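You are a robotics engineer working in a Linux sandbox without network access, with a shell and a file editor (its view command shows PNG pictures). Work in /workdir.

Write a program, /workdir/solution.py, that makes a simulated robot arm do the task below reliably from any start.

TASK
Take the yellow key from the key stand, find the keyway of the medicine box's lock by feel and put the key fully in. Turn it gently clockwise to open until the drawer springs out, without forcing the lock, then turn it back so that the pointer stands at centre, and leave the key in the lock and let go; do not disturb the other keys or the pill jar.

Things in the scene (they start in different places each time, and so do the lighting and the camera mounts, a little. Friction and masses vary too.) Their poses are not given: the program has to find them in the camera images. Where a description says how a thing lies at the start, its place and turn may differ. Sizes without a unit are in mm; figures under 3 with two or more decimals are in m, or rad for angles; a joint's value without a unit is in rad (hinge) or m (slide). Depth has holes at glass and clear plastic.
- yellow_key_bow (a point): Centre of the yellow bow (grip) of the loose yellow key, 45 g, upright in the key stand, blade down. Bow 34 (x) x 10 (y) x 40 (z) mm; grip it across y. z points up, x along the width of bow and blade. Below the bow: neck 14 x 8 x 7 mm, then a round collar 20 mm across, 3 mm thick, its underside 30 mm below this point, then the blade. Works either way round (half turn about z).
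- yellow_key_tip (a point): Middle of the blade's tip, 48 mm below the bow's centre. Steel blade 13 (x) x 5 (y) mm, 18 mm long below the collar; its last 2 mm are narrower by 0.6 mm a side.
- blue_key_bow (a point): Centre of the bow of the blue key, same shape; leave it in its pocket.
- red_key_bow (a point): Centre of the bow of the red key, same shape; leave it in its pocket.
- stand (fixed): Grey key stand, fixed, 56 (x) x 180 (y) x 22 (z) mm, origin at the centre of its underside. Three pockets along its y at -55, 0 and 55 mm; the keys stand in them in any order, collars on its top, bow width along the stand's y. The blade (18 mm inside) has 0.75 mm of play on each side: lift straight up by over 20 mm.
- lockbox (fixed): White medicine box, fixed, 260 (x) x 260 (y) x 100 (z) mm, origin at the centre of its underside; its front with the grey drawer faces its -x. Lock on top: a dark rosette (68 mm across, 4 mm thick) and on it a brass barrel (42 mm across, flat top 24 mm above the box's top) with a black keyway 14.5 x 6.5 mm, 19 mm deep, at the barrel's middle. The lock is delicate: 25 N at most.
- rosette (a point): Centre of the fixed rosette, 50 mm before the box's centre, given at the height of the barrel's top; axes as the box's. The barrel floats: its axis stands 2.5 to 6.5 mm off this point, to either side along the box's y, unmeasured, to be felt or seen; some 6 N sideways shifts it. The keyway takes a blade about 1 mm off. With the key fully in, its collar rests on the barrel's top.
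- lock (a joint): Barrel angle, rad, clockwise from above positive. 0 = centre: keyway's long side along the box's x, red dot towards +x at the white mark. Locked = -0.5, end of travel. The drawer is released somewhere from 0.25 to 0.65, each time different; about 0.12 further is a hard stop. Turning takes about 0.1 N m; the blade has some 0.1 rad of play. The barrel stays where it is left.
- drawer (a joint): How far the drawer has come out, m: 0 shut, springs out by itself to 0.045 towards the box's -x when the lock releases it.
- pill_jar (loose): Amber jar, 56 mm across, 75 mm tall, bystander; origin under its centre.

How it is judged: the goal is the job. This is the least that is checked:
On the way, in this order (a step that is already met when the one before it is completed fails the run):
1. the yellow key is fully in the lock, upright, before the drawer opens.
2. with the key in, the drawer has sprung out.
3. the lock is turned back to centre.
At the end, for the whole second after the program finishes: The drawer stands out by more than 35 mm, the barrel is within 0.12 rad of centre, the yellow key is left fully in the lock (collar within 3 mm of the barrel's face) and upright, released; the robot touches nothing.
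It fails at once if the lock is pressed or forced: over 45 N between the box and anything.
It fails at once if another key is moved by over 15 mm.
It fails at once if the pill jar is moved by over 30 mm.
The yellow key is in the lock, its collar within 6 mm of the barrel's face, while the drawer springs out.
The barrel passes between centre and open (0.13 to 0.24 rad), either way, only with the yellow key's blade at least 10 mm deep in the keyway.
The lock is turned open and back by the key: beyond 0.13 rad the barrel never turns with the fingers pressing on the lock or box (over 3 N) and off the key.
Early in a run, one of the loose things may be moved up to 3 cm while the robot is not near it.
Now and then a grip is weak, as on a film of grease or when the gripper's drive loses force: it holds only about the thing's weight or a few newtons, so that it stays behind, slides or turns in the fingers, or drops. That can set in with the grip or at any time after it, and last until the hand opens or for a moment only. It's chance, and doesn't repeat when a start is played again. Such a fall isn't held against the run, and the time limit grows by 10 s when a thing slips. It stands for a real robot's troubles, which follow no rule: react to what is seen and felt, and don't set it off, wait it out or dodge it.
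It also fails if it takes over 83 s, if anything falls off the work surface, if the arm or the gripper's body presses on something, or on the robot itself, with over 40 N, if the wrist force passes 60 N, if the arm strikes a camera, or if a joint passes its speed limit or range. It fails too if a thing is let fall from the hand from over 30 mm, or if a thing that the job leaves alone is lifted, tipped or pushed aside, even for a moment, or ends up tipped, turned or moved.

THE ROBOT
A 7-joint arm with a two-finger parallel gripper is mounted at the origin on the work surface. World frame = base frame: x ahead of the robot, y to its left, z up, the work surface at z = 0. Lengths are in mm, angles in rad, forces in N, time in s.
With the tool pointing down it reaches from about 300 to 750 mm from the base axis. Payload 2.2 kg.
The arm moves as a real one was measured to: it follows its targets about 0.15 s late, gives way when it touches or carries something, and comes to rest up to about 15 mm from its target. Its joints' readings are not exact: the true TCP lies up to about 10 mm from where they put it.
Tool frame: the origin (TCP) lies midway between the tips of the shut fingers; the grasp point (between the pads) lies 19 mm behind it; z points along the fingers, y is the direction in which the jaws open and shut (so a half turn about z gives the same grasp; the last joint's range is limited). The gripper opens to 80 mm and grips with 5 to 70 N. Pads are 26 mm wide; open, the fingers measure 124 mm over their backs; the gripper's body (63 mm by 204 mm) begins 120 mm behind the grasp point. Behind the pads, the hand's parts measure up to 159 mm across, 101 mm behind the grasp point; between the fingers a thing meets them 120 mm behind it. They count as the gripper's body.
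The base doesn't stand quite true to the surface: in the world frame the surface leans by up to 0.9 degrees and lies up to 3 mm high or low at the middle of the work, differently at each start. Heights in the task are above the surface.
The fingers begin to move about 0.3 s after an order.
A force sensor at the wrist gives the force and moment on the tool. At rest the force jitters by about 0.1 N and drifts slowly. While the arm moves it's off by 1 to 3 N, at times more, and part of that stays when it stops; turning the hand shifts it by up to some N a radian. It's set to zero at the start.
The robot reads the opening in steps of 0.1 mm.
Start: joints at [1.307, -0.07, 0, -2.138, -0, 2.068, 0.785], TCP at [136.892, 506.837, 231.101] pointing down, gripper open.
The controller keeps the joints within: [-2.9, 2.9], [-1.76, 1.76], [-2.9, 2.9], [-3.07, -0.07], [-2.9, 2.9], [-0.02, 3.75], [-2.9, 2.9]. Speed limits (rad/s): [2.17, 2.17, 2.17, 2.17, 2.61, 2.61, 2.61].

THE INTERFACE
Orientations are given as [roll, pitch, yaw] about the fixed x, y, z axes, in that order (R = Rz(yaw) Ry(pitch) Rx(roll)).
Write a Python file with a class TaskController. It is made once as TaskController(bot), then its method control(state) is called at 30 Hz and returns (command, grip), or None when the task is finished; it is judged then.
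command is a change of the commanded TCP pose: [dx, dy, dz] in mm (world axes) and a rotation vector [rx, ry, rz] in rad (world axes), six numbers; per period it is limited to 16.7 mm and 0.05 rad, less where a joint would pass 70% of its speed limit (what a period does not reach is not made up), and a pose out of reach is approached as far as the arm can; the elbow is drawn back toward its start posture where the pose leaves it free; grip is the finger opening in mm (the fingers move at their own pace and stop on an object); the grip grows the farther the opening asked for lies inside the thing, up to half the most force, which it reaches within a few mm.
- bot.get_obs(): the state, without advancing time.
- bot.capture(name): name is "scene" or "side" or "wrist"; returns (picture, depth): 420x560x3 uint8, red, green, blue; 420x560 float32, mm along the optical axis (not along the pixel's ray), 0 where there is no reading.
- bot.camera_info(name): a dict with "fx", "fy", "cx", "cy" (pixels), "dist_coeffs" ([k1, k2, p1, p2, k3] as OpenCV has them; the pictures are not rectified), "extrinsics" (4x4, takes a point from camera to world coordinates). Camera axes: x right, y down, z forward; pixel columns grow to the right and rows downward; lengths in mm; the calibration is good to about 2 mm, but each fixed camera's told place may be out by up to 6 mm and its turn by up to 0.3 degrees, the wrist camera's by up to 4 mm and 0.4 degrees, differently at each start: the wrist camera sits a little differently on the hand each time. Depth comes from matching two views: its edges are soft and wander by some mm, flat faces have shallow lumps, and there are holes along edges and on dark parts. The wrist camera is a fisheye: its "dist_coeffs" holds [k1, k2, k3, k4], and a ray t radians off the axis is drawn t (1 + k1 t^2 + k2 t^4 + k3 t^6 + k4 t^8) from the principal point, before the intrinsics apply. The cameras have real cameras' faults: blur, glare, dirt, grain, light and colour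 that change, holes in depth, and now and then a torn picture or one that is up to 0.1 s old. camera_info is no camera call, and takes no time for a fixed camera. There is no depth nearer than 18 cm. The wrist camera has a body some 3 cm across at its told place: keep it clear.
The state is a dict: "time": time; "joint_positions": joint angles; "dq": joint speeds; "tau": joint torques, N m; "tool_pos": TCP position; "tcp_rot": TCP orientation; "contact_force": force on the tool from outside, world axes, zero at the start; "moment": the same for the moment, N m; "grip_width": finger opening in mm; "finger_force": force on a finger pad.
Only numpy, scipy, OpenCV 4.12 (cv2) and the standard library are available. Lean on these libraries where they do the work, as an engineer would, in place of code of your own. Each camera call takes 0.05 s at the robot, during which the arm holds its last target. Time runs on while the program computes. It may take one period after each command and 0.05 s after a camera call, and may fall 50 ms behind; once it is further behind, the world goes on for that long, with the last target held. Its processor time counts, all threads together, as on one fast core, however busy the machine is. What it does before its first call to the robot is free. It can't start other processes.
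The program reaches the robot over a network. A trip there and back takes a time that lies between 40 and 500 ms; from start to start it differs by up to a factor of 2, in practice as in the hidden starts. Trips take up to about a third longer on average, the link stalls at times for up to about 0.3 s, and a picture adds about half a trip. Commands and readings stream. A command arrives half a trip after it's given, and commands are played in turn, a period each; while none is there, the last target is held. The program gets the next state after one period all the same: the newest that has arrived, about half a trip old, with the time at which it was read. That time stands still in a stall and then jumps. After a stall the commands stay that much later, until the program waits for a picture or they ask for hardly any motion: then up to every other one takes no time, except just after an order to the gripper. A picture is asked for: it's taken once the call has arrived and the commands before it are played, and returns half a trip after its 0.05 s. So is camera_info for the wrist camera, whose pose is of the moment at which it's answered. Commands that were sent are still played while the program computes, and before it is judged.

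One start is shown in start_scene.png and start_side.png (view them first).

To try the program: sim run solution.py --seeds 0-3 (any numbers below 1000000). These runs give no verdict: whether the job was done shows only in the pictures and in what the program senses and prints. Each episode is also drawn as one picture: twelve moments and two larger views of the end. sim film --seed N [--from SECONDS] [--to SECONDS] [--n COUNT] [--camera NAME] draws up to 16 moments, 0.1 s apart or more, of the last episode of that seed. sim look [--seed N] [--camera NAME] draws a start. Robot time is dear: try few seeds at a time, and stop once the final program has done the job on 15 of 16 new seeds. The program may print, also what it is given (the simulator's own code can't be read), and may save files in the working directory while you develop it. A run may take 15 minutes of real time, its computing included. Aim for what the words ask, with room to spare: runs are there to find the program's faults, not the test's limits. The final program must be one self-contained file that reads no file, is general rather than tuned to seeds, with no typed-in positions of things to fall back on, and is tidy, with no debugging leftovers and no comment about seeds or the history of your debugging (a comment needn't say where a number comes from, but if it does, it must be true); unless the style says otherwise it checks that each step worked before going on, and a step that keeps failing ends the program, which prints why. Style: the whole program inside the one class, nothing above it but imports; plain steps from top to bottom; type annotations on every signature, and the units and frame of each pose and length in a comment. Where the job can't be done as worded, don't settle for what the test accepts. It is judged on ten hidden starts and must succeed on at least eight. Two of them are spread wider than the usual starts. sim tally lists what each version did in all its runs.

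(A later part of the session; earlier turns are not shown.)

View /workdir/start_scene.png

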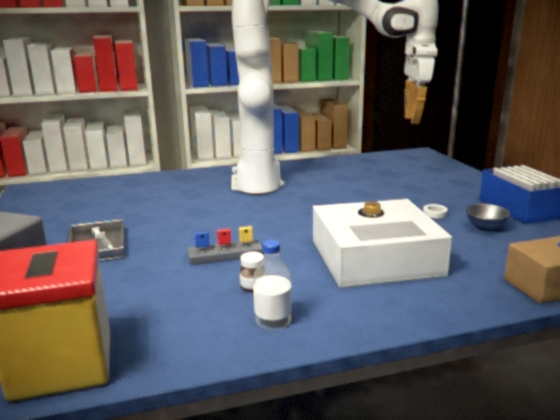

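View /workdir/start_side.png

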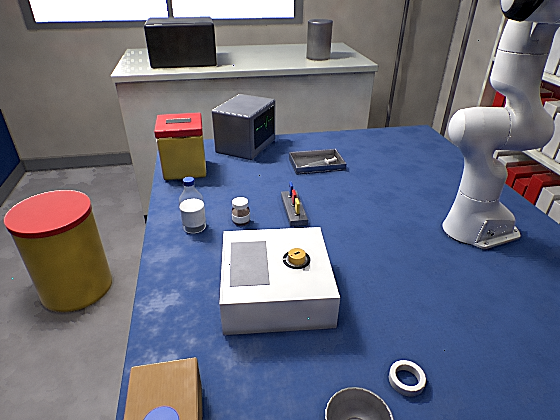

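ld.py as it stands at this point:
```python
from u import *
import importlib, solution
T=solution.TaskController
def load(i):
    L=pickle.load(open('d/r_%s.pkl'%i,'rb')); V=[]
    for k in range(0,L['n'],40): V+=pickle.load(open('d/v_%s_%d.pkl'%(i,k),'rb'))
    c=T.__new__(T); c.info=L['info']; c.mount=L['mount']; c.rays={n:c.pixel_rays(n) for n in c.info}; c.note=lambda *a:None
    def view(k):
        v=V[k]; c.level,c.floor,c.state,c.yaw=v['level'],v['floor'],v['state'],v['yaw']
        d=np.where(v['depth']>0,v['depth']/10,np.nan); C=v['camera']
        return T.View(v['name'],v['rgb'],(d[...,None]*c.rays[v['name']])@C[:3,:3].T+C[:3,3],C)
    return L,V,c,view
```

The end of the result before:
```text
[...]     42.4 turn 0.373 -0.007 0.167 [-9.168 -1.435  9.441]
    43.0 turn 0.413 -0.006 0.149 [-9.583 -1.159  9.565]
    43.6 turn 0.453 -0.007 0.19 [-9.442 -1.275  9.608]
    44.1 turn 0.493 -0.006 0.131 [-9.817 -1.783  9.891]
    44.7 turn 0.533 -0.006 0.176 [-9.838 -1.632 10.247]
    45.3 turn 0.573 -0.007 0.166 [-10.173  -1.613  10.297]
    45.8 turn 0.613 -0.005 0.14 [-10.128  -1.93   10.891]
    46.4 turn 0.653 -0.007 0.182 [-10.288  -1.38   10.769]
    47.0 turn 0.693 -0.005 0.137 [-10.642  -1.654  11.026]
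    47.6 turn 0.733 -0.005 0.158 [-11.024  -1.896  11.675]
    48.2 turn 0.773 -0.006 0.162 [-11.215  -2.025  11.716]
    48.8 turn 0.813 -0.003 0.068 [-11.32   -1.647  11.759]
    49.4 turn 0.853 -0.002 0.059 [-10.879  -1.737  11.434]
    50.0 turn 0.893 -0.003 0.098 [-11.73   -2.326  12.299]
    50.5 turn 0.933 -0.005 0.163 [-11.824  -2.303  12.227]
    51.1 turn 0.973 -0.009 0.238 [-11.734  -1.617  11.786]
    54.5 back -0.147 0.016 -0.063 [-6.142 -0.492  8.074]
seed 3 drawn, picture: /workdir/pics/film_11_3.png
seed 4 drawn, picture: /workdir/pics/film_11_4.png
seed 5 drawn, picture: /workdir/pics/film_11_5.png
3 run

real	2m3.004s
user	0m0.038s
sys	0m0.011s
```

```bash
cd /workdir; cat > t2.py <<'E'
from ld import *
rows=[]
for i in ['721983','774023','734756']:
    L,V,c,view=load(i)
    print([(k,v['name'][:2],round(v['state']['time'],1)) for k,v in enumerate(V)][:16])
    ks=[4,6,7,8,9,11]
    rows.append(np.hstack([cv2.resize(V[k]['rgb'][185:255,250:310,::-1],None,fx=5,fy=5,interpolation=cv2.INTER_CUBIC) for k in ks]))
cv2.imwrite('m.png',np.vstack(rows))
L,V,c,view=load('721983')
b=[w[1] for t,w in L['notes'] if w[0]=='keyway'][-1]
for l in L['log'][::4]:
    t=l['s']['time']
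    if 20.5<t<37:
        A=Rot.from_euler('xyz',[np.pi,0,l['yaw']]).inv()
        print('%.2f'%t,A.apply(l['goal']-b).round(1),A.apply(l['pos']-b).round(1),A.apply(l['trim'][:3]).round(1),(A.apply(l['rot'])*1000).round(),A.apply(l['s']['contact_force']).round(1),A.apply(l['s']['moment']).round(2))
E
python3 t2.py
```

View /workdir/m.png

```text
[(0, 'sc', 0.2), (1, 'si', 0.4), (2, 'wr', 3.4), (3, 'wr', 6.3), (4, 'wr', 8.6), (5, 'wr', 8.7), (6, 'wr', 12.7), (7, 'wr', 13.9), (8, 'wr', 16.5), (9, 'wr', 19.5), (10, 'wr', 19.6), (11, 'wr', 21.2)]
[(0, 'sc', 0.3), (1, 'si', 0.5), (2, 'wr', 3.7), (3, 'wr', 6.9), (4, 'wr', 9.1), (5, 'wr', 9.2), (6, 'wr', 13.1), (7, 'wr', 14.3), (8, 'wr', 16.7), (9, 'wr', 19.8), (10, 'wr', 19.9), (11, 'wr', 21.5), (12, 'wr', 27.2), (13, 'si', 27.3), (14, 'sc', 27.5), (15, 'si', 29.5)]
[(0, 'sc', 0.5), (1, 'si', 0.6), (2, 'wr', 4.1), (3, 'wr', 7.5), (4, 'wr', 9.2), (5, 'wr', 9.3), (6, 'wr', 13.2), (7, 'wr', 14.4), (8, 'wr', 16.9), (9, 'wr', 19.5), (10, 'wr', 19.6), (11, 'wr', 21.1), (12, 'wr', 37.7), (13, 'si', 37.8), (14, 'sc', 37.9), (15, 'si', 40.0)]
20.54 [ -0.   0. -18.] [ -1.1  -1.3 -14.8] [4.2 2.4 2.4] [-10.  -1.  13.] [0.4 0.7 0.6] [-0.   -0.07 -0.  ]
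20.68 [ -0.   0. -18.] [  1.   -0.1 -13.1] [4.1 2.6 0.8] [-10.   2.   7.] [-0.3  0.5  0.8] [ 0.01 -0.07  0.  ]
20.81 [ -0.   0. -18.] [  2.6   0.1 -14.3] [ 3.4  2.5 -0.6] [-6. -0.  3.] [0.1 0.3 0.7] [ 0.03 -0.07 -0.  ]
20.94 [ -0.   0. -18.] [  3.8  -0.1 -15.3] [ 2.2  2.6 -1.6] [-3. -2.  0.] [0.2 0.1 0.4] [ 0.04 -0.08  0.  ]
21.23 [ -0.   0. -18.] [  4.1   0.2 -15.9] [ 0.9  2.5 -2.3] [-1. -2. -2.] [-0.   0.   0.4] [ 0.04 -0.1   0.  ]
21.36 [ -0.   0. -18.] [  4.1   0.2 -16. ] [-0.5  2.5 -3. ] [-1. -3. -2.] [-0.   0.   0.6] [ 0.04 -0.1   0.  ]
21.49 [ -0.   0. -18.] [  4.1   0.4 -16.1] [-1.8  2.4 -3.7] [-1. -3. -2.] [0.1 0.2 0.5] [ 0.04 -0.09  0.01]
21.62 [ -0.    0.  -16.8] [  4.3   0.5 -16.5] [-3.2  2.2 -3.8] [-1. -4. -1.] [-0.1  0.2  0.6] [ 0.04 -0.1  -0.  ]
21.75 [ -0.    0.  -15.2] [  4.5   0.6 -17.2] [-4.7  2.  -3.8] [-0. -5. -0.] [-0.   0.1  0.3] [ 0.04 -0.09  0.  ]
21.89 [ -0.    0.  -13.6] [  4.    0.5 -17.2] [-6.2  1.9 -3.8] [-0. -4.  0.] [0.3 0.3 0.5] [ 0.04 -0.09 -0.  ]
22.02 [ -0.   0. -12.] [  2.4   0.3 -16. ] [-7.2  1.7 -3.8] [-0. -1.  0.] [0.  0.1 0.8] [ 0.04 -0.08 -0.  ]
22.16 [ -0.    0.  -10.4] [  0.2   0.  -14.3] [-7.6  1.7 -3.8] [-1.  3.  0.] [-0.1  0.4  1. ] [ 0.05 -0.09  0.  ]
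22.29 [-0.   0.  -8.8] [ -1.7  -0.2 -12.9] [-7.3  1.7 -3.8] [-1.  7.  0.] [-0.1  0.1  0.3] [ 0.05 -0.07 -0.  ]
22.43 [-0.   0.  -7.2] [ -3.1  -0.4 -11.8] [-6.4  1.8 -3.8] [-1.  9. -0.] [-0.   0.1  0.3] [ 0.05 -0.06  0.01]
22.55 [-0.   0.  -5.6] [ -4.2  -0.5 -11. ] [-5.1  2.  -3.8] [-1. 11. -0.] [0.1 0.5 0.4] [ 0.04 -0.07  0.  ]
22.68 [-0.  0. -4.] [ -5.3  -0.6 -10.2] [-3.5  2.2 -3.8] [-1. 13. -0.] [-0.1  0.4  0.2] [ 0.05 -0.06 -0.  ]
22.82 [-0.   0.  -2.4] [-6.2 -0.7 -9.5] [-1.5  2.4 -3.8] [-1. 15. -1.] [0.  0.3 0.5] [ 0.04 -0.05  0.  ]
22.95 [-0.   0.  -0.8] [-6.8 -0.8 -9. ] [ 0.7  2.6 -3.8] [-1. 16. -1.] [0.1 0.3 0.2] [ 0.05 -0.07  0.  ]
23.08 [ 0.  -0.   0.8] [-5.9 -0.6 -8.1] [ 2.8  2.9 -3.8] [-1. 13. -1.] [ 0.1 -0.   0.5] [ 0.05 -0.07 -0.  ]
23.23 [ 0.  -0.   2.4] [-3.7 -0.4 -6.2] [ 4.3  3.  -3.8] [-0.  8. -0.] [0.4 0.2 0.3] [ 0.05 -0.06  0.  ]
23.36 [ 0. -0.  4.] [-1.6 -0.1 -4.3] [ 5.1  3.1 -3.8] [-0.  4. -0.] [0.2 0.6 0.4] [ 0.04 -0.07 -0.  ]
23.49 [ 0.  -0.   5.6] [-0.1  0.  -2.6] [ 5.3  3.1 -3.8] [-0.  1. -0.] [0.1 0.2 0.6] [ 0.04 -0.07  0.  ]
23.62 [ 0.  -0.   7.2] [ 0.7  0.1 -0.9] [ 5.2  3.1 -3.8] [-0. -1.  0.] [0.4 0.3 0.6] [ 0.05 -0.08  0.  ]
23.76 [ 0.  -0.   8.8] [0.9 0.1 0.7] [ 4.9  3.  -3.8] [-0. -1.  0.] [0.3 0.2 0.5] [ 0.05 -0.09  0.  ]
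23.89 [ 0.  -0.  10.4] [1.1 0.1 1.4] [ 4.5  3.  -3.8] [ 0. -2. -0.] [-0.2 -0.2 -2.1] [ 0.1  -0.24  0.  ]
24.02 [ 0. -0. 12.] [1.  0.1 1.5] [ 4.2  3.  -3.8] [ 0. -2. -0.] [-0.6 -0.3 -3.3] [ 0.13 -0.31 -0.  ]
24.16 [ 0.  -0.  12.8] [1.1 0.1 1.7] [ 3.8  2.9 -3.8] [ 0. -2. -0.] [-1.2 -0.2 -4.7] [ 0.17 -0.4  -0.01]
24.28 [ 0.  -0.  12.8] [1.1 0.1 1.8] [ 3.5  2.9 -3.8] [ 1. -3. -0.] [-1.4 -0.3 -6.3] [ 0.22 -0.49 -0.  ]
24.43 [ 0.  -0.  12.8] [1.1 0.1 1.8] [ 3.1  2.9 -3.8] [ 1. -3. -0.] [-1.5 -0.5 -6.4] [ 0.21 -0.47 -0.  ]
24.56 [ 0.  -0.  12.8] [1.  0.1 1.8] [ 2.8  2.9 -3.8] [ 0. -3. -0.] [-1.2 -0.5 -6.3] [ 0.21 -0.44 -0.  ]
24.68 [ 0.  -0.  12.8] [1.  0.1 1.8] [ 2.4  2.8 -3.8] [ 0. -3. -0.] [-1.3 -0.4 -6.3] [ 0.22 -0.42 -0.01]
24.82 [ 0.  -0.  12.8] [1.  0.1 1.9] [ 2.1  2.8 -3.8] [ 0. -3. -0.] [-1.2 -0.5 -6.3] [ 0.21 -0.39 -0.  ]
24.96 [ 0.  -0.  12.8] [1.  0.1 1.8] [ 1.8  2.8 -3.8] [ 0. -3.  0.] [-1.2 -0.4 -6.4] [ 0.21 -0.37 -0.  ]
25.08 [ 0.  -0.  12.8] [1.  0.1 1.9] [ 1.4  2.8 -3.8] [ 0. -3.  0.] [-1.1 -0.5 -6.3] [ 0.22 -0.35 -0.  ]
25.22 [ 0.  -0.   7.5] [1.  0.1 1.8] [ 1.1  2.8 -3.8] [ 0. -3.  0.] [-0.8 -0.3 -6.2] [ 0.21 -0.33 -0.  ]
25.36 [ 0.  -0.   2.1] [0.9 0.  1.8] [ 0.8  2.7 -3.8] [ 0. -3.  0.] [-0.8 -0.3 -6.2] [ 0.19 -0.33 -0.  ]
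25.49 [-0.   0.  -3.2] [1.1 0.1 1.5] [ 0.5  2.7 -3.8] [ 0. -4.  0.] [-0.6 -0.1 -1.9] [ 0.13 -0.27 -0.  ]
25.62 [-0.  0. -8.] [1.4 0.2 1. ] [ 0.   2.7 -3.8] [ 0. -5.  0.] [0.  0.2 0.8] [ 0.06 -0.11  0.  ]
25.76 [-0.  2. -8.] [ 2.8  0.5 -2. ] [-0.7  2.6 -4. ] [  2. -11.   0.] [ 0.  -0.3  0.5] [ 0.05 -0.12 -0.01]
25.89 [-0.  2. -8.] [ 4.9  1.7 -6.8] [-2.1  2.2 -4.5] [  4. -21.  -0.] [ 0.  -0.  -0.1] [ 0.07 -0.1  -0.  ]
26.02 [-0.  2. -8.] [ 4.6  3.2 -8.4] [-3.7  1.9 -4.4] [  5. -22.  -3.] [0.2 0.2 0.8] [ 0.03 -0.13  0.  ]
26.16 [-0.   2.  -6.4] [ 2.8  2.7 -7.9] [-4.9  1.6 -4.4] [  4. -16.  -3.] [0.4 0.2 0.5] [ 0.05 -0.12 -0.  ]
26.28 [-0.   2.  -4.8] [ 1.   2.  -7.6] [-5.5  1.6 -4.4] [  2. -11.  -2.] [0.3 0.  0.6] [ 0.06 -0.11 -0.01]
26.43 [-0.   2.  -3.2] [-0.7  1.7 -7.1] [-5.4  1.7 -4.4] [ 1. -6. -2.] [0.2 0.4 0.6] [ 0.05 -0.1   0.  ]
26.56 [-0.   2.  -1.6] [-1.7  1.6 -6.8] [-4.9  1.8 -4.4] [ 1. -3. -2.] [-0.   0.   0.5] [ 0.05 -0.09  0.  ]
26.68 [-0.  2.  0.] [-2.1  1.7 -6.6] [-4.3  1.9 -4.4] [ 1. -2. -2.] [0.2 0.2 0.4] [ 0.05 -0.08 -0.  ]
26.82 [-0.   2.   1.6] [-2.7  1.6 -5.2] [-3.5  2.  -4.4] [ 0.  1. -1.] [0.2 0.4 0.3] [ 0.04 -0.08  0.  ]
26.96 [-0.   2.   3.2] [-3.6  1.5 -3.2] [-2.4  2.2 -4.4] [-1.  6. -1.] [0.1 0.3 0.7] [ 0.05 -0.09  0.  ]
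27.08 [-0.   2.   4.8] [-4.   1.4 -1.7] [-1.1  2.4 -4.4] [-1.  9. -1.] [-0.1  0.3  0.5] [ 0.04 -0.07 -0.  ]
27.23 [-0.   2.   6.4] [-3.9  1.4 -0.4] [ 0.2  2.6 -4.4] [-2. 11. -0.] [0.2 0.2 0.6] [ 0.05 -0.06  0.01]
27.36 [-0.  2.  8.] [-3.9  1.4  1. ] [ 1.5  2.8 -4.4] [-2. 14. -0.] [-0.   0.2  0.6] [ 0.04 -0.06  0.  ]
27.48 [-0.   2.   9.6] [-3.3  1.5  1.2] [ 2.7  3.  -4.4] [-3. 14.  0.] [-0.2  0.1 -0.8] [ 0.06 -0.11 -0.  ]
27.62 [-0.   2.  11.2] [-3.3  1.5  1.4] [ 3.8  3.1 -4.4] [-3. 14.  0.] [-0.5 -0.1 -2.3] [ 0.1  -0.24  0.  ]
27.75 [-0.   2.  12.8] [-3.2  1.5  1.4] [ 4.9  3.3 -4.4] [-2. 14.  0.] [-1.1 -0.1 -3.6] [ 0.13 -0.33  0.  ]
27.89 [-0.   2.  13.6] [-2.4  1.7  1.5] [ 5.8  3.4 -4.4] [-2. 12.  1.] [-1.3 -0.1 -4.9] [ 0.15 -0.47  0.  ]
28.02 [-0.   2.  13.6] [-0.9  2.1  1.6] [ 6.3  3.4 -4.4] [-1.  8.  1.] [-1.9 -0.2 -6.3] [ 0.18 -0.61 -0.  ]
28.16 [-0.   2.  13.6] [0.4 2.4 1.6] [ 6.4  3.3 -4.4] [-0.  5.  1.] [-1.5  0.1 -6.1] [ 0.14 -0.57 -0.  ]
28.29 [-0.   2.  13.6] [1.3 2.5 1.6] [ 6.1  3.2 -4.4] [-0.  2.  1.] [-1.6 -0.  -6.1] [ 0.12 -0.55 -0.  ]
28.42 [-0.   2.  13.6] [1.6 2.6 1.6] [ 5.6  3.  -4.4] [0. 1. 1.] [-1.5 -0.  -6. ] [ 0.12 -0.56 -0.  ]
28.56 [-0.   2.  13.6] [1.6 2.5 1.6] [ 5.   2.8 -4.4] [0. 1. 1.] [-1.7  0.  -6. ] [ 0.1  -0.57 -0.  ]
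28.69 [-0.   2.  13.6] [1.6 2.6 1.6] [ 4.5  2.6 -4.4] [-0.  1.  1.] [-1.6  0.1 -6.2] [ 0.08 -0.56  0.  ]
28.82 [-0.   2.  13.6] [1.6 2.5 1.6] [ 4.   2.4 -4.4] [-0.  1.  1.] [-1.4  0.  -6.4] [ 0.06 -0.55  0.  ]
28.96 [-0.   2.   8.3] [1.6 2.6 1.6] [ 3.4  2.3 -4.4] [-0.  1.  1.] [-1.5  0.2 -7.1] [ 0.05 -0.57  0.  ]
29.09 [-0.   2.   2.9] [1.6 2.5 1.6] [ 2.9  2.1 -4.4] [-0.  1.  1.] [-1.6  0.4 -6.9] [ 0.02 -0.57  0.01]
29.23 [-0.   2.  -2.4] [1.7 2.4 1.4] [ 2.3  1.9 -4.4] [-0.  1.  2.] [-0.4  0.4 -1.5] [-0.04 -0.23  0.01]
29.36 [-0.   2.  -7.7] [2.  2.  0.9] [ 1.7  1.9 -4.4] [ 0. -1.  2.] [-0.1  0.3  0.6] [ 0.05 -0.1  -0.  ]
29.49 [ 0. -2. -8.] [ 3.7  2.  -2.5] [ 0.7  1.9 -4.3] [ 2. -8.  2.] [ 0.1 -0.1  0.8] [ 0.06 -0.11  0.  ]
29.62 [ 0. -2. -8.] [ 6.2  2.  -8. ] [-1.   1.8 -4.3] [  4. -19.   2.] [-0.   0.7  0.7] [-0.01 -0.12 -0.  ]
29.76 [ 0. -2. -8.] [  7.6  -0.9 -10.3] [-2.8  1.5 -3.9] [  4. -23.   2.] [ 0.3 -0.1  0.3] [ 0.1  -0.12 -0.  ]
29.88 [ 0.  -2.  -6.8] [ 6.3 -1.6 -9.4] [-5.1  1.4 -3.7] [  4. -21.   1.] [0.2 0.6 0.4] [ 0.05 -0.14 -0.  ]
30.02 [ 0.  -2.  -5.2] [ 4.3 -1.6 -8.6] [-6.8  1.2 -3.7] [  3. -15.   0.] [0.2 0.  0.1] [ 0.05 -0.11 -0.  ]
30.16 [ 0.  -2.  -3.6] [ 1.9 -1.7 -7.7] [-7.7  1.1 -3.7] [ 2. -9. -0.] [-0.1  0.4  0.2] [ 0.05 -0.1  -0.  ]
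30.29 [ 0. -2. -2.] [-0.2 -1.9 -6.6] [-7.9  1.1 -3.7] [ 1. -4. -1.] [-0.3  0.2  0.7] [ 0.04 -0.1   0.  ]
30.43 [ 0.  -2.  -0.4] [-1.5 -2.  -5.6] [-7.6  1.1 -3.7] [ 0. -2. -1.] [0.1 0.6 0.6] [ 0.05 -0.09 -0.  ]
30.56 [ 0.  -2.   1.2] [-2.6 -2.2 -4.7] [-6.9  1.1 -3.7] [ 0.  0. -1.] [0.  0.5 0.6] [ 0.05 -0.08  0.  ]
30.69 [ 0.  -2.   2.8] [-3.3 -2.3 -4. ] [-5.8  1.2 -3.7] [-0.  2. -1.] [0.2 0.2 0.3] [ 0.05 -0.09  0.01]
30.82 [ 0.  -2.   4.4] [-3.9 -2.4 -2.9] [-4.6  1.3 -3.7] [-1.  4. -1.] [0.3 0.1 0.2] [ 0.05 -0.08 -0.  ]
30.96 [ 0. -2.  6.] [-4.7 -2.6 -1. ] [-3.5  1.4 -3.7] [-2.  8. -1.] [0.2 0.  0.2] [ 0.04 -0.07  0.01]
31.09 [ 0.  -2.   7.6] [-5.6 -2.8  0.7] [-1.8  1.7 -3.7] [-2. 12. -1.] [0.3 0.2 0.4] [ 0.04 -0.06  0.  ]
31.23 [ 0.  -2.   9.2] [-5.8 -2.9  1.4] [ 0.2  2.  -3.7] [-3. 13. -1.] [ 0.3  0.3 -1.8] [ 0.04 -0.01  0.  ]
31.36 [ 0.  -2.  10.8] [-5.9 -2.9  1.4] [ 2.1  2.3 -3.7] [-3. 13. -1.] [ 0.3  0.3 -1.8] [ 0.02 -0.04  0.01]
31.49 [ 0.  -2.  12.4] [-5.6 -2.9  1.6] [ 4.   2.6 -3.7] [-3. 13. -1.] [-0.7  0.  -3.8] [ 0.07 -0.35  0.  ]
31.62 [ 0.  -2.  12.8] [-4.8 -2.8  1.8] [ 5.8  2.9 -3.7] [-2. 11. -1.] [-1.  -0.  -4.4] [ 0.09 -0.44  0.  ]
31.75 [ 0.  -2.  12.8] [-3.  -2.7  3.8] [ 7.   3.1 -3.7] [-2.  8. -0.] [-2.2  0.  -8.5] [ 0.31 -0.77 -0.01]
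31.89 [ 0.  -2.  12.8] [-1.7 -2.3  8.1] [ 7.6  3.2 -3.7] [-2.  7. -0.] [-0.6  0.3  1. ] [ 0.04 -0.3   0.  ]
32.02 [ 0.  -2.  12.8] [-1.6 -2.3 10.1] [ 8.2  3.3 -3.7] [-2.  9.  0.] [-1.   0.1  0.4] [ 0.05 -0.45  0.  ]
32.16 [ 0.  -2.  12.8] [-1.6 -2.3 10.1] [ 8.7  3.4 -3.7] [-2.  9.  1.] [-1.3  0.1  0.6] [ 0.07 -0.55  0.  ]
32.29 [ 0.  -2.  12.8] [-1.5 -2.3 10.1] [ 9.2  3.5 -3.7] [-2.  8.  1.] [-1.7 -0.2  0.6] [ 0.1  -0.66  0.  ]
32.42 [ 0.  -2.  12.8] [-1.4 -2.3 10.1] [ 9.7  3.6 -3.7] [-1.  8.  0.] [-2.  -0.1  0.7] [ 0.12 -0.76 -0.01]
32.55 [ 0.  -2.  11.5] [-1.3 -2.3 10.1] [10.1  3.7 -3.7] [-1.  8.  0.] [-2.3 -0.2  0.9] [ 0.15 -0.87 -0.  ]
32.68 [ 0.  -2.   6.1] [-1.2 -2.3 10.1] [10.5  3.8 -3.7] [-1.  8.  0.] [-2.4 -0.3  0.7] [ 0.18 -0.96 -0.01]
32.82 [ 0.  -2.   0.8] [-1.2 -2.3 10. ] [10.9  3.8 -3.7] [-1.  8.  0.] [-2.8 -0.4  0.9] [ 0.19 -1.05 -0.01]
32.96 [ 0.  -2.  -4.5] [-0.8 -2.   9.4] [11.3  3.9 -3.7] [-0.  6.  0.] [-3.9  0.2  1.6] [ 0.09 -1.4  -0.  ]
33.09 [ 2. -0. -8.] [ 0.4 -0.8  6.4] [11.3  3.7 -4.2] [ 2.  0. -0.] [-7.4 -0.4  1.8] [ 0.27 -2.62 -0.01]
33.23 [ 2. -0. -8.] [ 0.9 -0.7  2.7] [11.1  3.3 -6.4] [ 3. -4.  0.] [-5.9 -0.3  2.3] [ 0.12 -2.19  0.  ]
33.35 [ 2. -0. -8.] [ 7.1  0.6 -5. ] [ 9.9  2.8 -8.3] [  6. -21.  -0.] [-0.6  1.3 -0.3] [ 0.09 -0.12  0.01]
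33.49 [ 2.  -0.  -7.6] [ 14.1   2.  -12.3] [ 6.5  2.2 -7.8] [  9. -36.  -1.] [-0.   0.3 -0.2] [ 0.05 -0.1  -0.  ]
33.62 [ 2. -0. -6.] [ 14.4   1.9 -12.7] [ 2.3  1.6 -7.8] [  9. -37.  -0.] [0.2 0.  0.6] [ 0.08 -0.14  0.  ]
33.76 [ 2.  -0.  -4.4] [ 13.7   1.9 -12.5] [-1.7  0.9 -7.8] [  8. -35.  -0.] [0.5 0.6 0.4] [ 0.07 -0.13  0.  ]
33.88 [ 2.  -0.  -2.8] [ 10.3   1.6 -11.5] [-5.   0.4 -7.8] [  7. -25.  -1.] [ 0.1 -0.1  0.6] [ 0.06 -0.13  0.  ]
34.02 [ 2.  -0.  -1.2] [  5.9   1.2 -10.3] [-6.8 -0.1 -7.8] [  5. -12.  -2.] [-0.1  0.5  0. ] [ 0.06 -0.12  0.01]
34.16 [ 2.  -0.   0.4] [ 2.6  0.8 -9.4] [-7.4 -0.4 -7.8] [ 3. -3. -2.] [0.1 0.5 0.7] [ 0.05 -0.1   0.  ]
34.29 [ 2. -0.  2.] [ 0.5  0.5 -8.8] [-7.1 -0.6 -7.8] [ 2.  3. -2.] [0.2 0.3 0.6] [ 0.05 -0.08  0.  ]
34.42 [ 2.  -0.   3.6] [-0.6  0.2 -7.8] [-6.4 -0.7 -7.8] [ 1.  6. -2.] [-0.1 -0.   0.4] [ 0.05 -0.07 -0.  ]
34.56 [ 2.  -0.   5.2] [-1.5 -0.  -6.2] [-5.4 -0.7 -7.8] [ 1.  9. -2.] [0.2 0.1 0.6] [ 0.04 -0.07  0.  ]
34.69 [ 2.  -0.   6.8] [-2.2 -0.2 -4.6] [-4.1 -0.7 -7.8] [-0. 13. -2.] [0.  0.3 0.5] [ 0.05 -0.06  0.  ]
34.83 [ 2.  -0.   8.4] [-2.9 -0.4 -3.1] [-2.5 -0.5 -7.8] [-1. 16. -2.] [0.3 0.  0.4] [ 0.05 -0.05  0.01]
34.96 [ 2. -0. 10.] [-3.5 -0.5 -1.8] [-0.8 -0.4 -7.8] [-1. 19. -2.] [0.3 0.1 0.1] [ 0.05 -0.04 -0.  ]
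35.09 [ 2.  -0.  11.6] [-4.1 -0.7 -0.6] [ 1.2 -0.2 -7.8] [-2. 21. -2.] [-0.1  0.1  0.2] [ 0.04 -0.04  0.  ]
35.22 [ 2.  -0.  13.2] [-4.  -0.7  0.6] [ 3.2  0.1 -7.8] [-2. 22. -2.] [-0.   0.3  0.6] [ 0.05 -0.06  0.  ]
35.35 [ 2.  -0.  14.8] [-2.  -0.4  1.9] [ 4.8  0.2 -7.8] [-1. 18. -2.] [0.5 0.4 0.1] [ 0.04 -0.04  0.  ]
35.48 [ 2.  -0.  16.4] [-0.7 -0.1  3.5] [ 5.8  0.3 -7.8] [-1. 14. -2.] [-2.1 -0.4 -4.2] [ 0.28 -0.76 -0.  ]
35.62 [ 2.  -0.  16.8] [-0.5 -0.1  3.5] [ 6.7  0.3 -7.8] [-1. 13. -2.] [-3.3 -0.5 -5.2] [ 0.26 -1.11 -0.  ]
35.76 [ 2.  -0.  16.8] [-0.3 -0.1  3.7] [ 7.5  0.4 -7.8] [-1. 12. -2.] [-4.6 -0.5 -8.2] [ 0.32 -1.52 -0.  ]
35.89 [ 2.  -0.  16.8] [-0.  -0.1  3.7] [ 8.2  0.4 -7.8] [-1. 11. -2.] [-5.  -0.6 -8.6] [ 0.32 -1.7  -0.01]
36.02 [ 2.  -0.  16.8] [ 0.1 -0.1  3.8] [ 8.8  0.4 -7.8] [-0. 10. -2.] [-5.6 -0.7 -9.3] [ 0.38 -1.89 -0.  ]
36.16 [ 2.  -0.  16.8] [ 0.3 -0.1  3.8] [ 9.4  0.5 -7.8] [-0.  8. -2.] [-5.9 -0.8 -9.5] [ 0.37 -1.99 -0.  ]
36.29 [ 2.  -0.  16.8] [ 0.3 -0.1  3.8] [10.   0.5 -7.8] [ 0.  6. -2.] [-6.3 -1.  -9.7] [ 0.4  -2.06 -0.01]
36.42 [ 2.  -0.  16.8] [ 0.4 -0.1  3.7] [10.5  0.5 -7.8] [ 1.  4. -2.] [-6.6 -1.  -9.7] [ 0.41 -2.14 -0.01]
36.56 [ 2.  -0.  15.5] [ 0.5 -0.1  3.7] [11.1  0.5 -7.8] [ 1.  2. -2.] [-6.6 -1.  -9.8] [ 0.42 -2.23 -0.  ]
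36.69 [ 2.  -0.  10.1] [ 0.5 -0.1  3.8] [11.6  0.6 -7.8] [ 1.  2. -2.] [-6.9 -1.2 -9.6] [ 0.44 -2.29 -0.  ]
36.82 [ 2.  -0.   4.8] [ 0.6 -0.1  3.6] [12.   0.6 -7.8] [ 1.  1. -2.] [-6.7 -1.  -7. ] [ 0.43 -2.26 -0.01]
36.96 [ 2.  -0.  -0.5] [0.8 0.  3.2] [12.5  0.6 -7.8] [ 1.  1. -2.] [-6.2 -0.7 -2.5] [ 0.34 -2.14 -0.  ]
```

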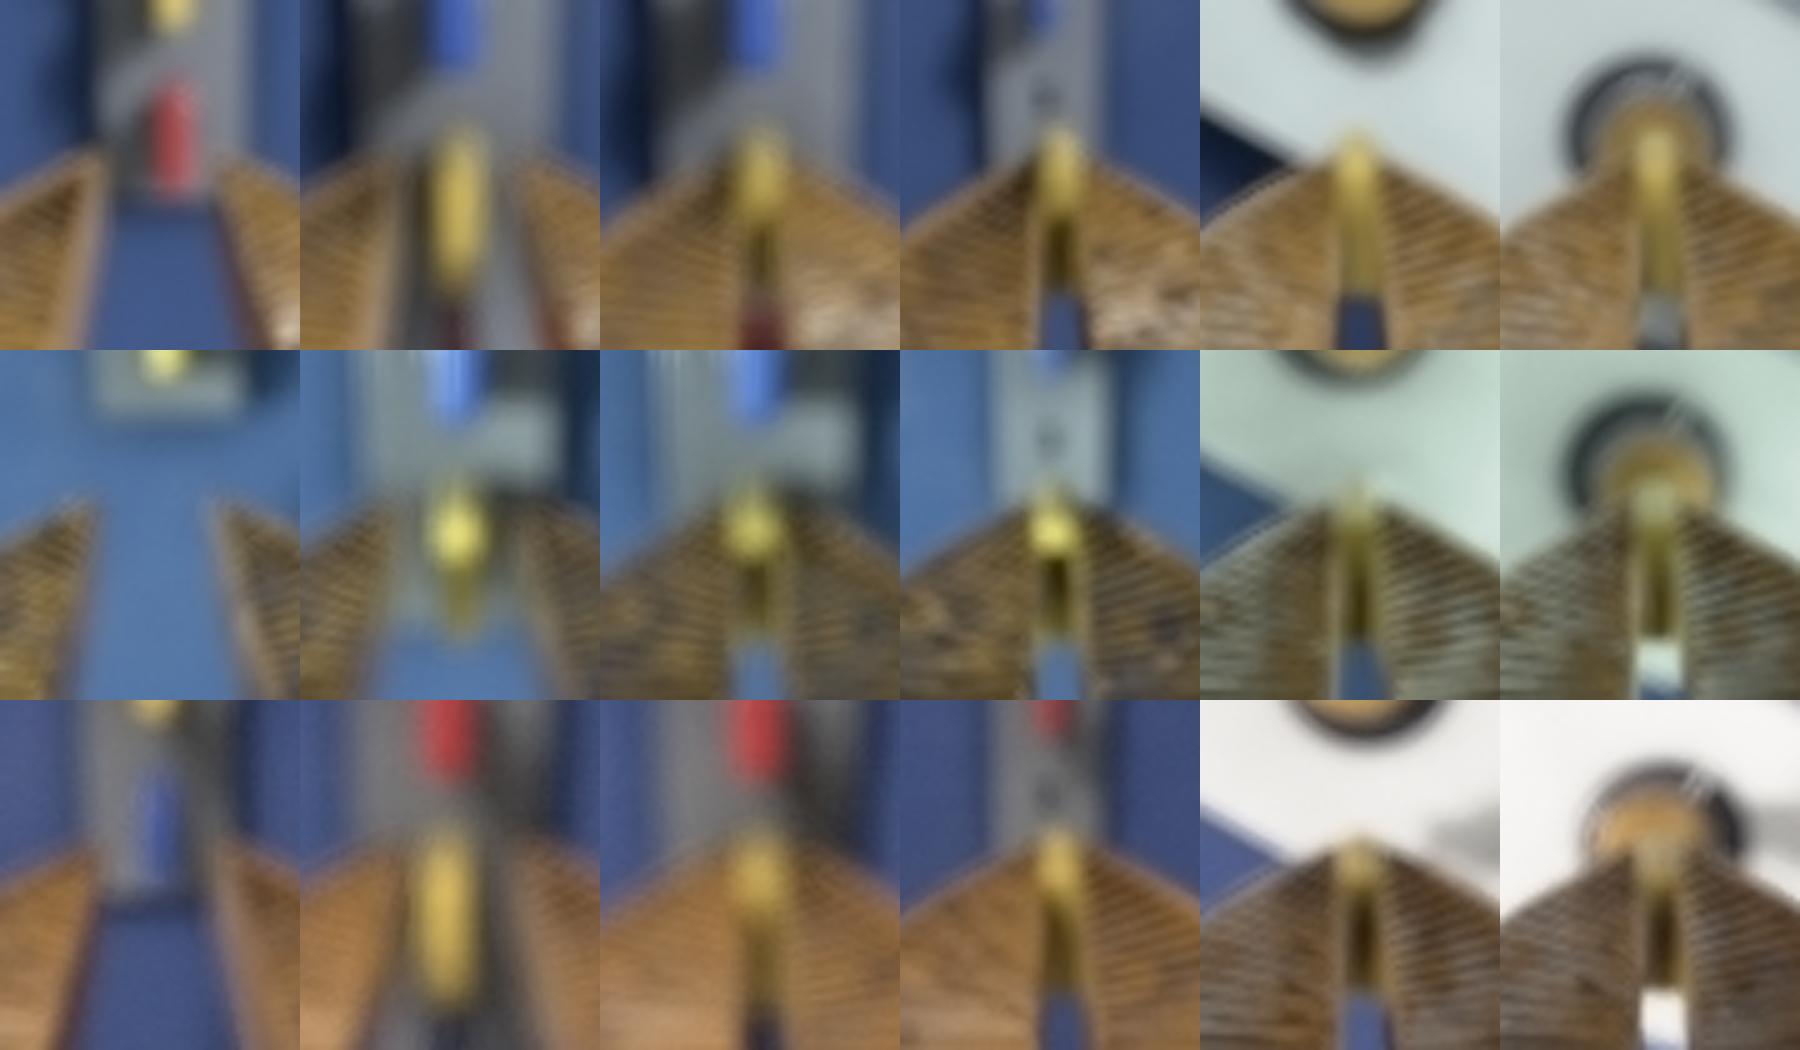

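```bash
cd /workdir; cat > t3.py <<'E'
from ld import *
im=np.full((500,1500,3),255,np.uint8); rows=[]
for i,col in [('774023',(255,0,0)),('734756',(0,0,255))]:
    L,V,c,view=load(i)
    t0=[t for t,w in L['notes'] if w[0]=='turn'][0]-.3; by=[w[2] for t,w in L['notes'] if w[0]=='box'][0]; b=[w[1] for t,w in L['notes'] if w[0]=='keyway'][-1]
    P=np.array([(by-l['yaw']+l['rot'][2],l['s']['moment'][2]) for l in L['log'] if l['s']['time']>t0])
    cv2.polylines(im,[np.c_[(P[:,0]+.5)*1000,350-P[:,1]*1000].astype(np.int32)],False,col,1)
    sd=[k for k,v in enumerate(V) if v['name']=='side']; wr=[k for k,v in enumerate(V) if v['name']=='wrist']
    rows.append(np.hstack([cv2.resize(V[k]['rgb'][180:380,200:400,::-1],(300,300)) for k in (sd[2],sd[-1])]+[cv2.resize(V[k]['rgb'][150:300,205:355,::-1],(300,300)) for k in (wr[-9],wr[-3])]+[c.top_view(view(wr[-1]),b,by,40,80/299)[...,::-1].astype(np.uint8)]))
    v=view(sd[-1]); v0=view(sd[2])
    rows.append(np.hstack([cv2.resize(zimg(np.nan_to_num(x.points),np.nan_to_num(x.points[...,2]))[180:380,200:400],(300,300)) for x in (v0,v)]+[cv2.resize(zimg(np.nan_to_num(x.points),np.nan_to_num(x.points[...,2]),0,200)[150:300,205:355],(300,300)) for x in (view(wr[-3]),view(wr[-1]))]+[c.top_view(view(9),b,by,40,80/299)[...,::-1].astype(np.uint8)]))
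for x in range(0,1500,100): cv2.line(im,(x,0),(x,500),(200,200,200)); cv2.putText(im,'%.1f'%(x/1000-.5),(x,490),0,.5,(0,0,0))
for y in range(50,500,100): cv2.line(im,(0,y),(1500,y),(200,200,200)); cv2.putText(im,'%.1f'%((350-y)/1000),(0,y),0,.5,(0,0,0))
cv2.imwrite('m.png',np.vstack([im]+rows))
E
python3 t3.py
```

View /workdir/m.png

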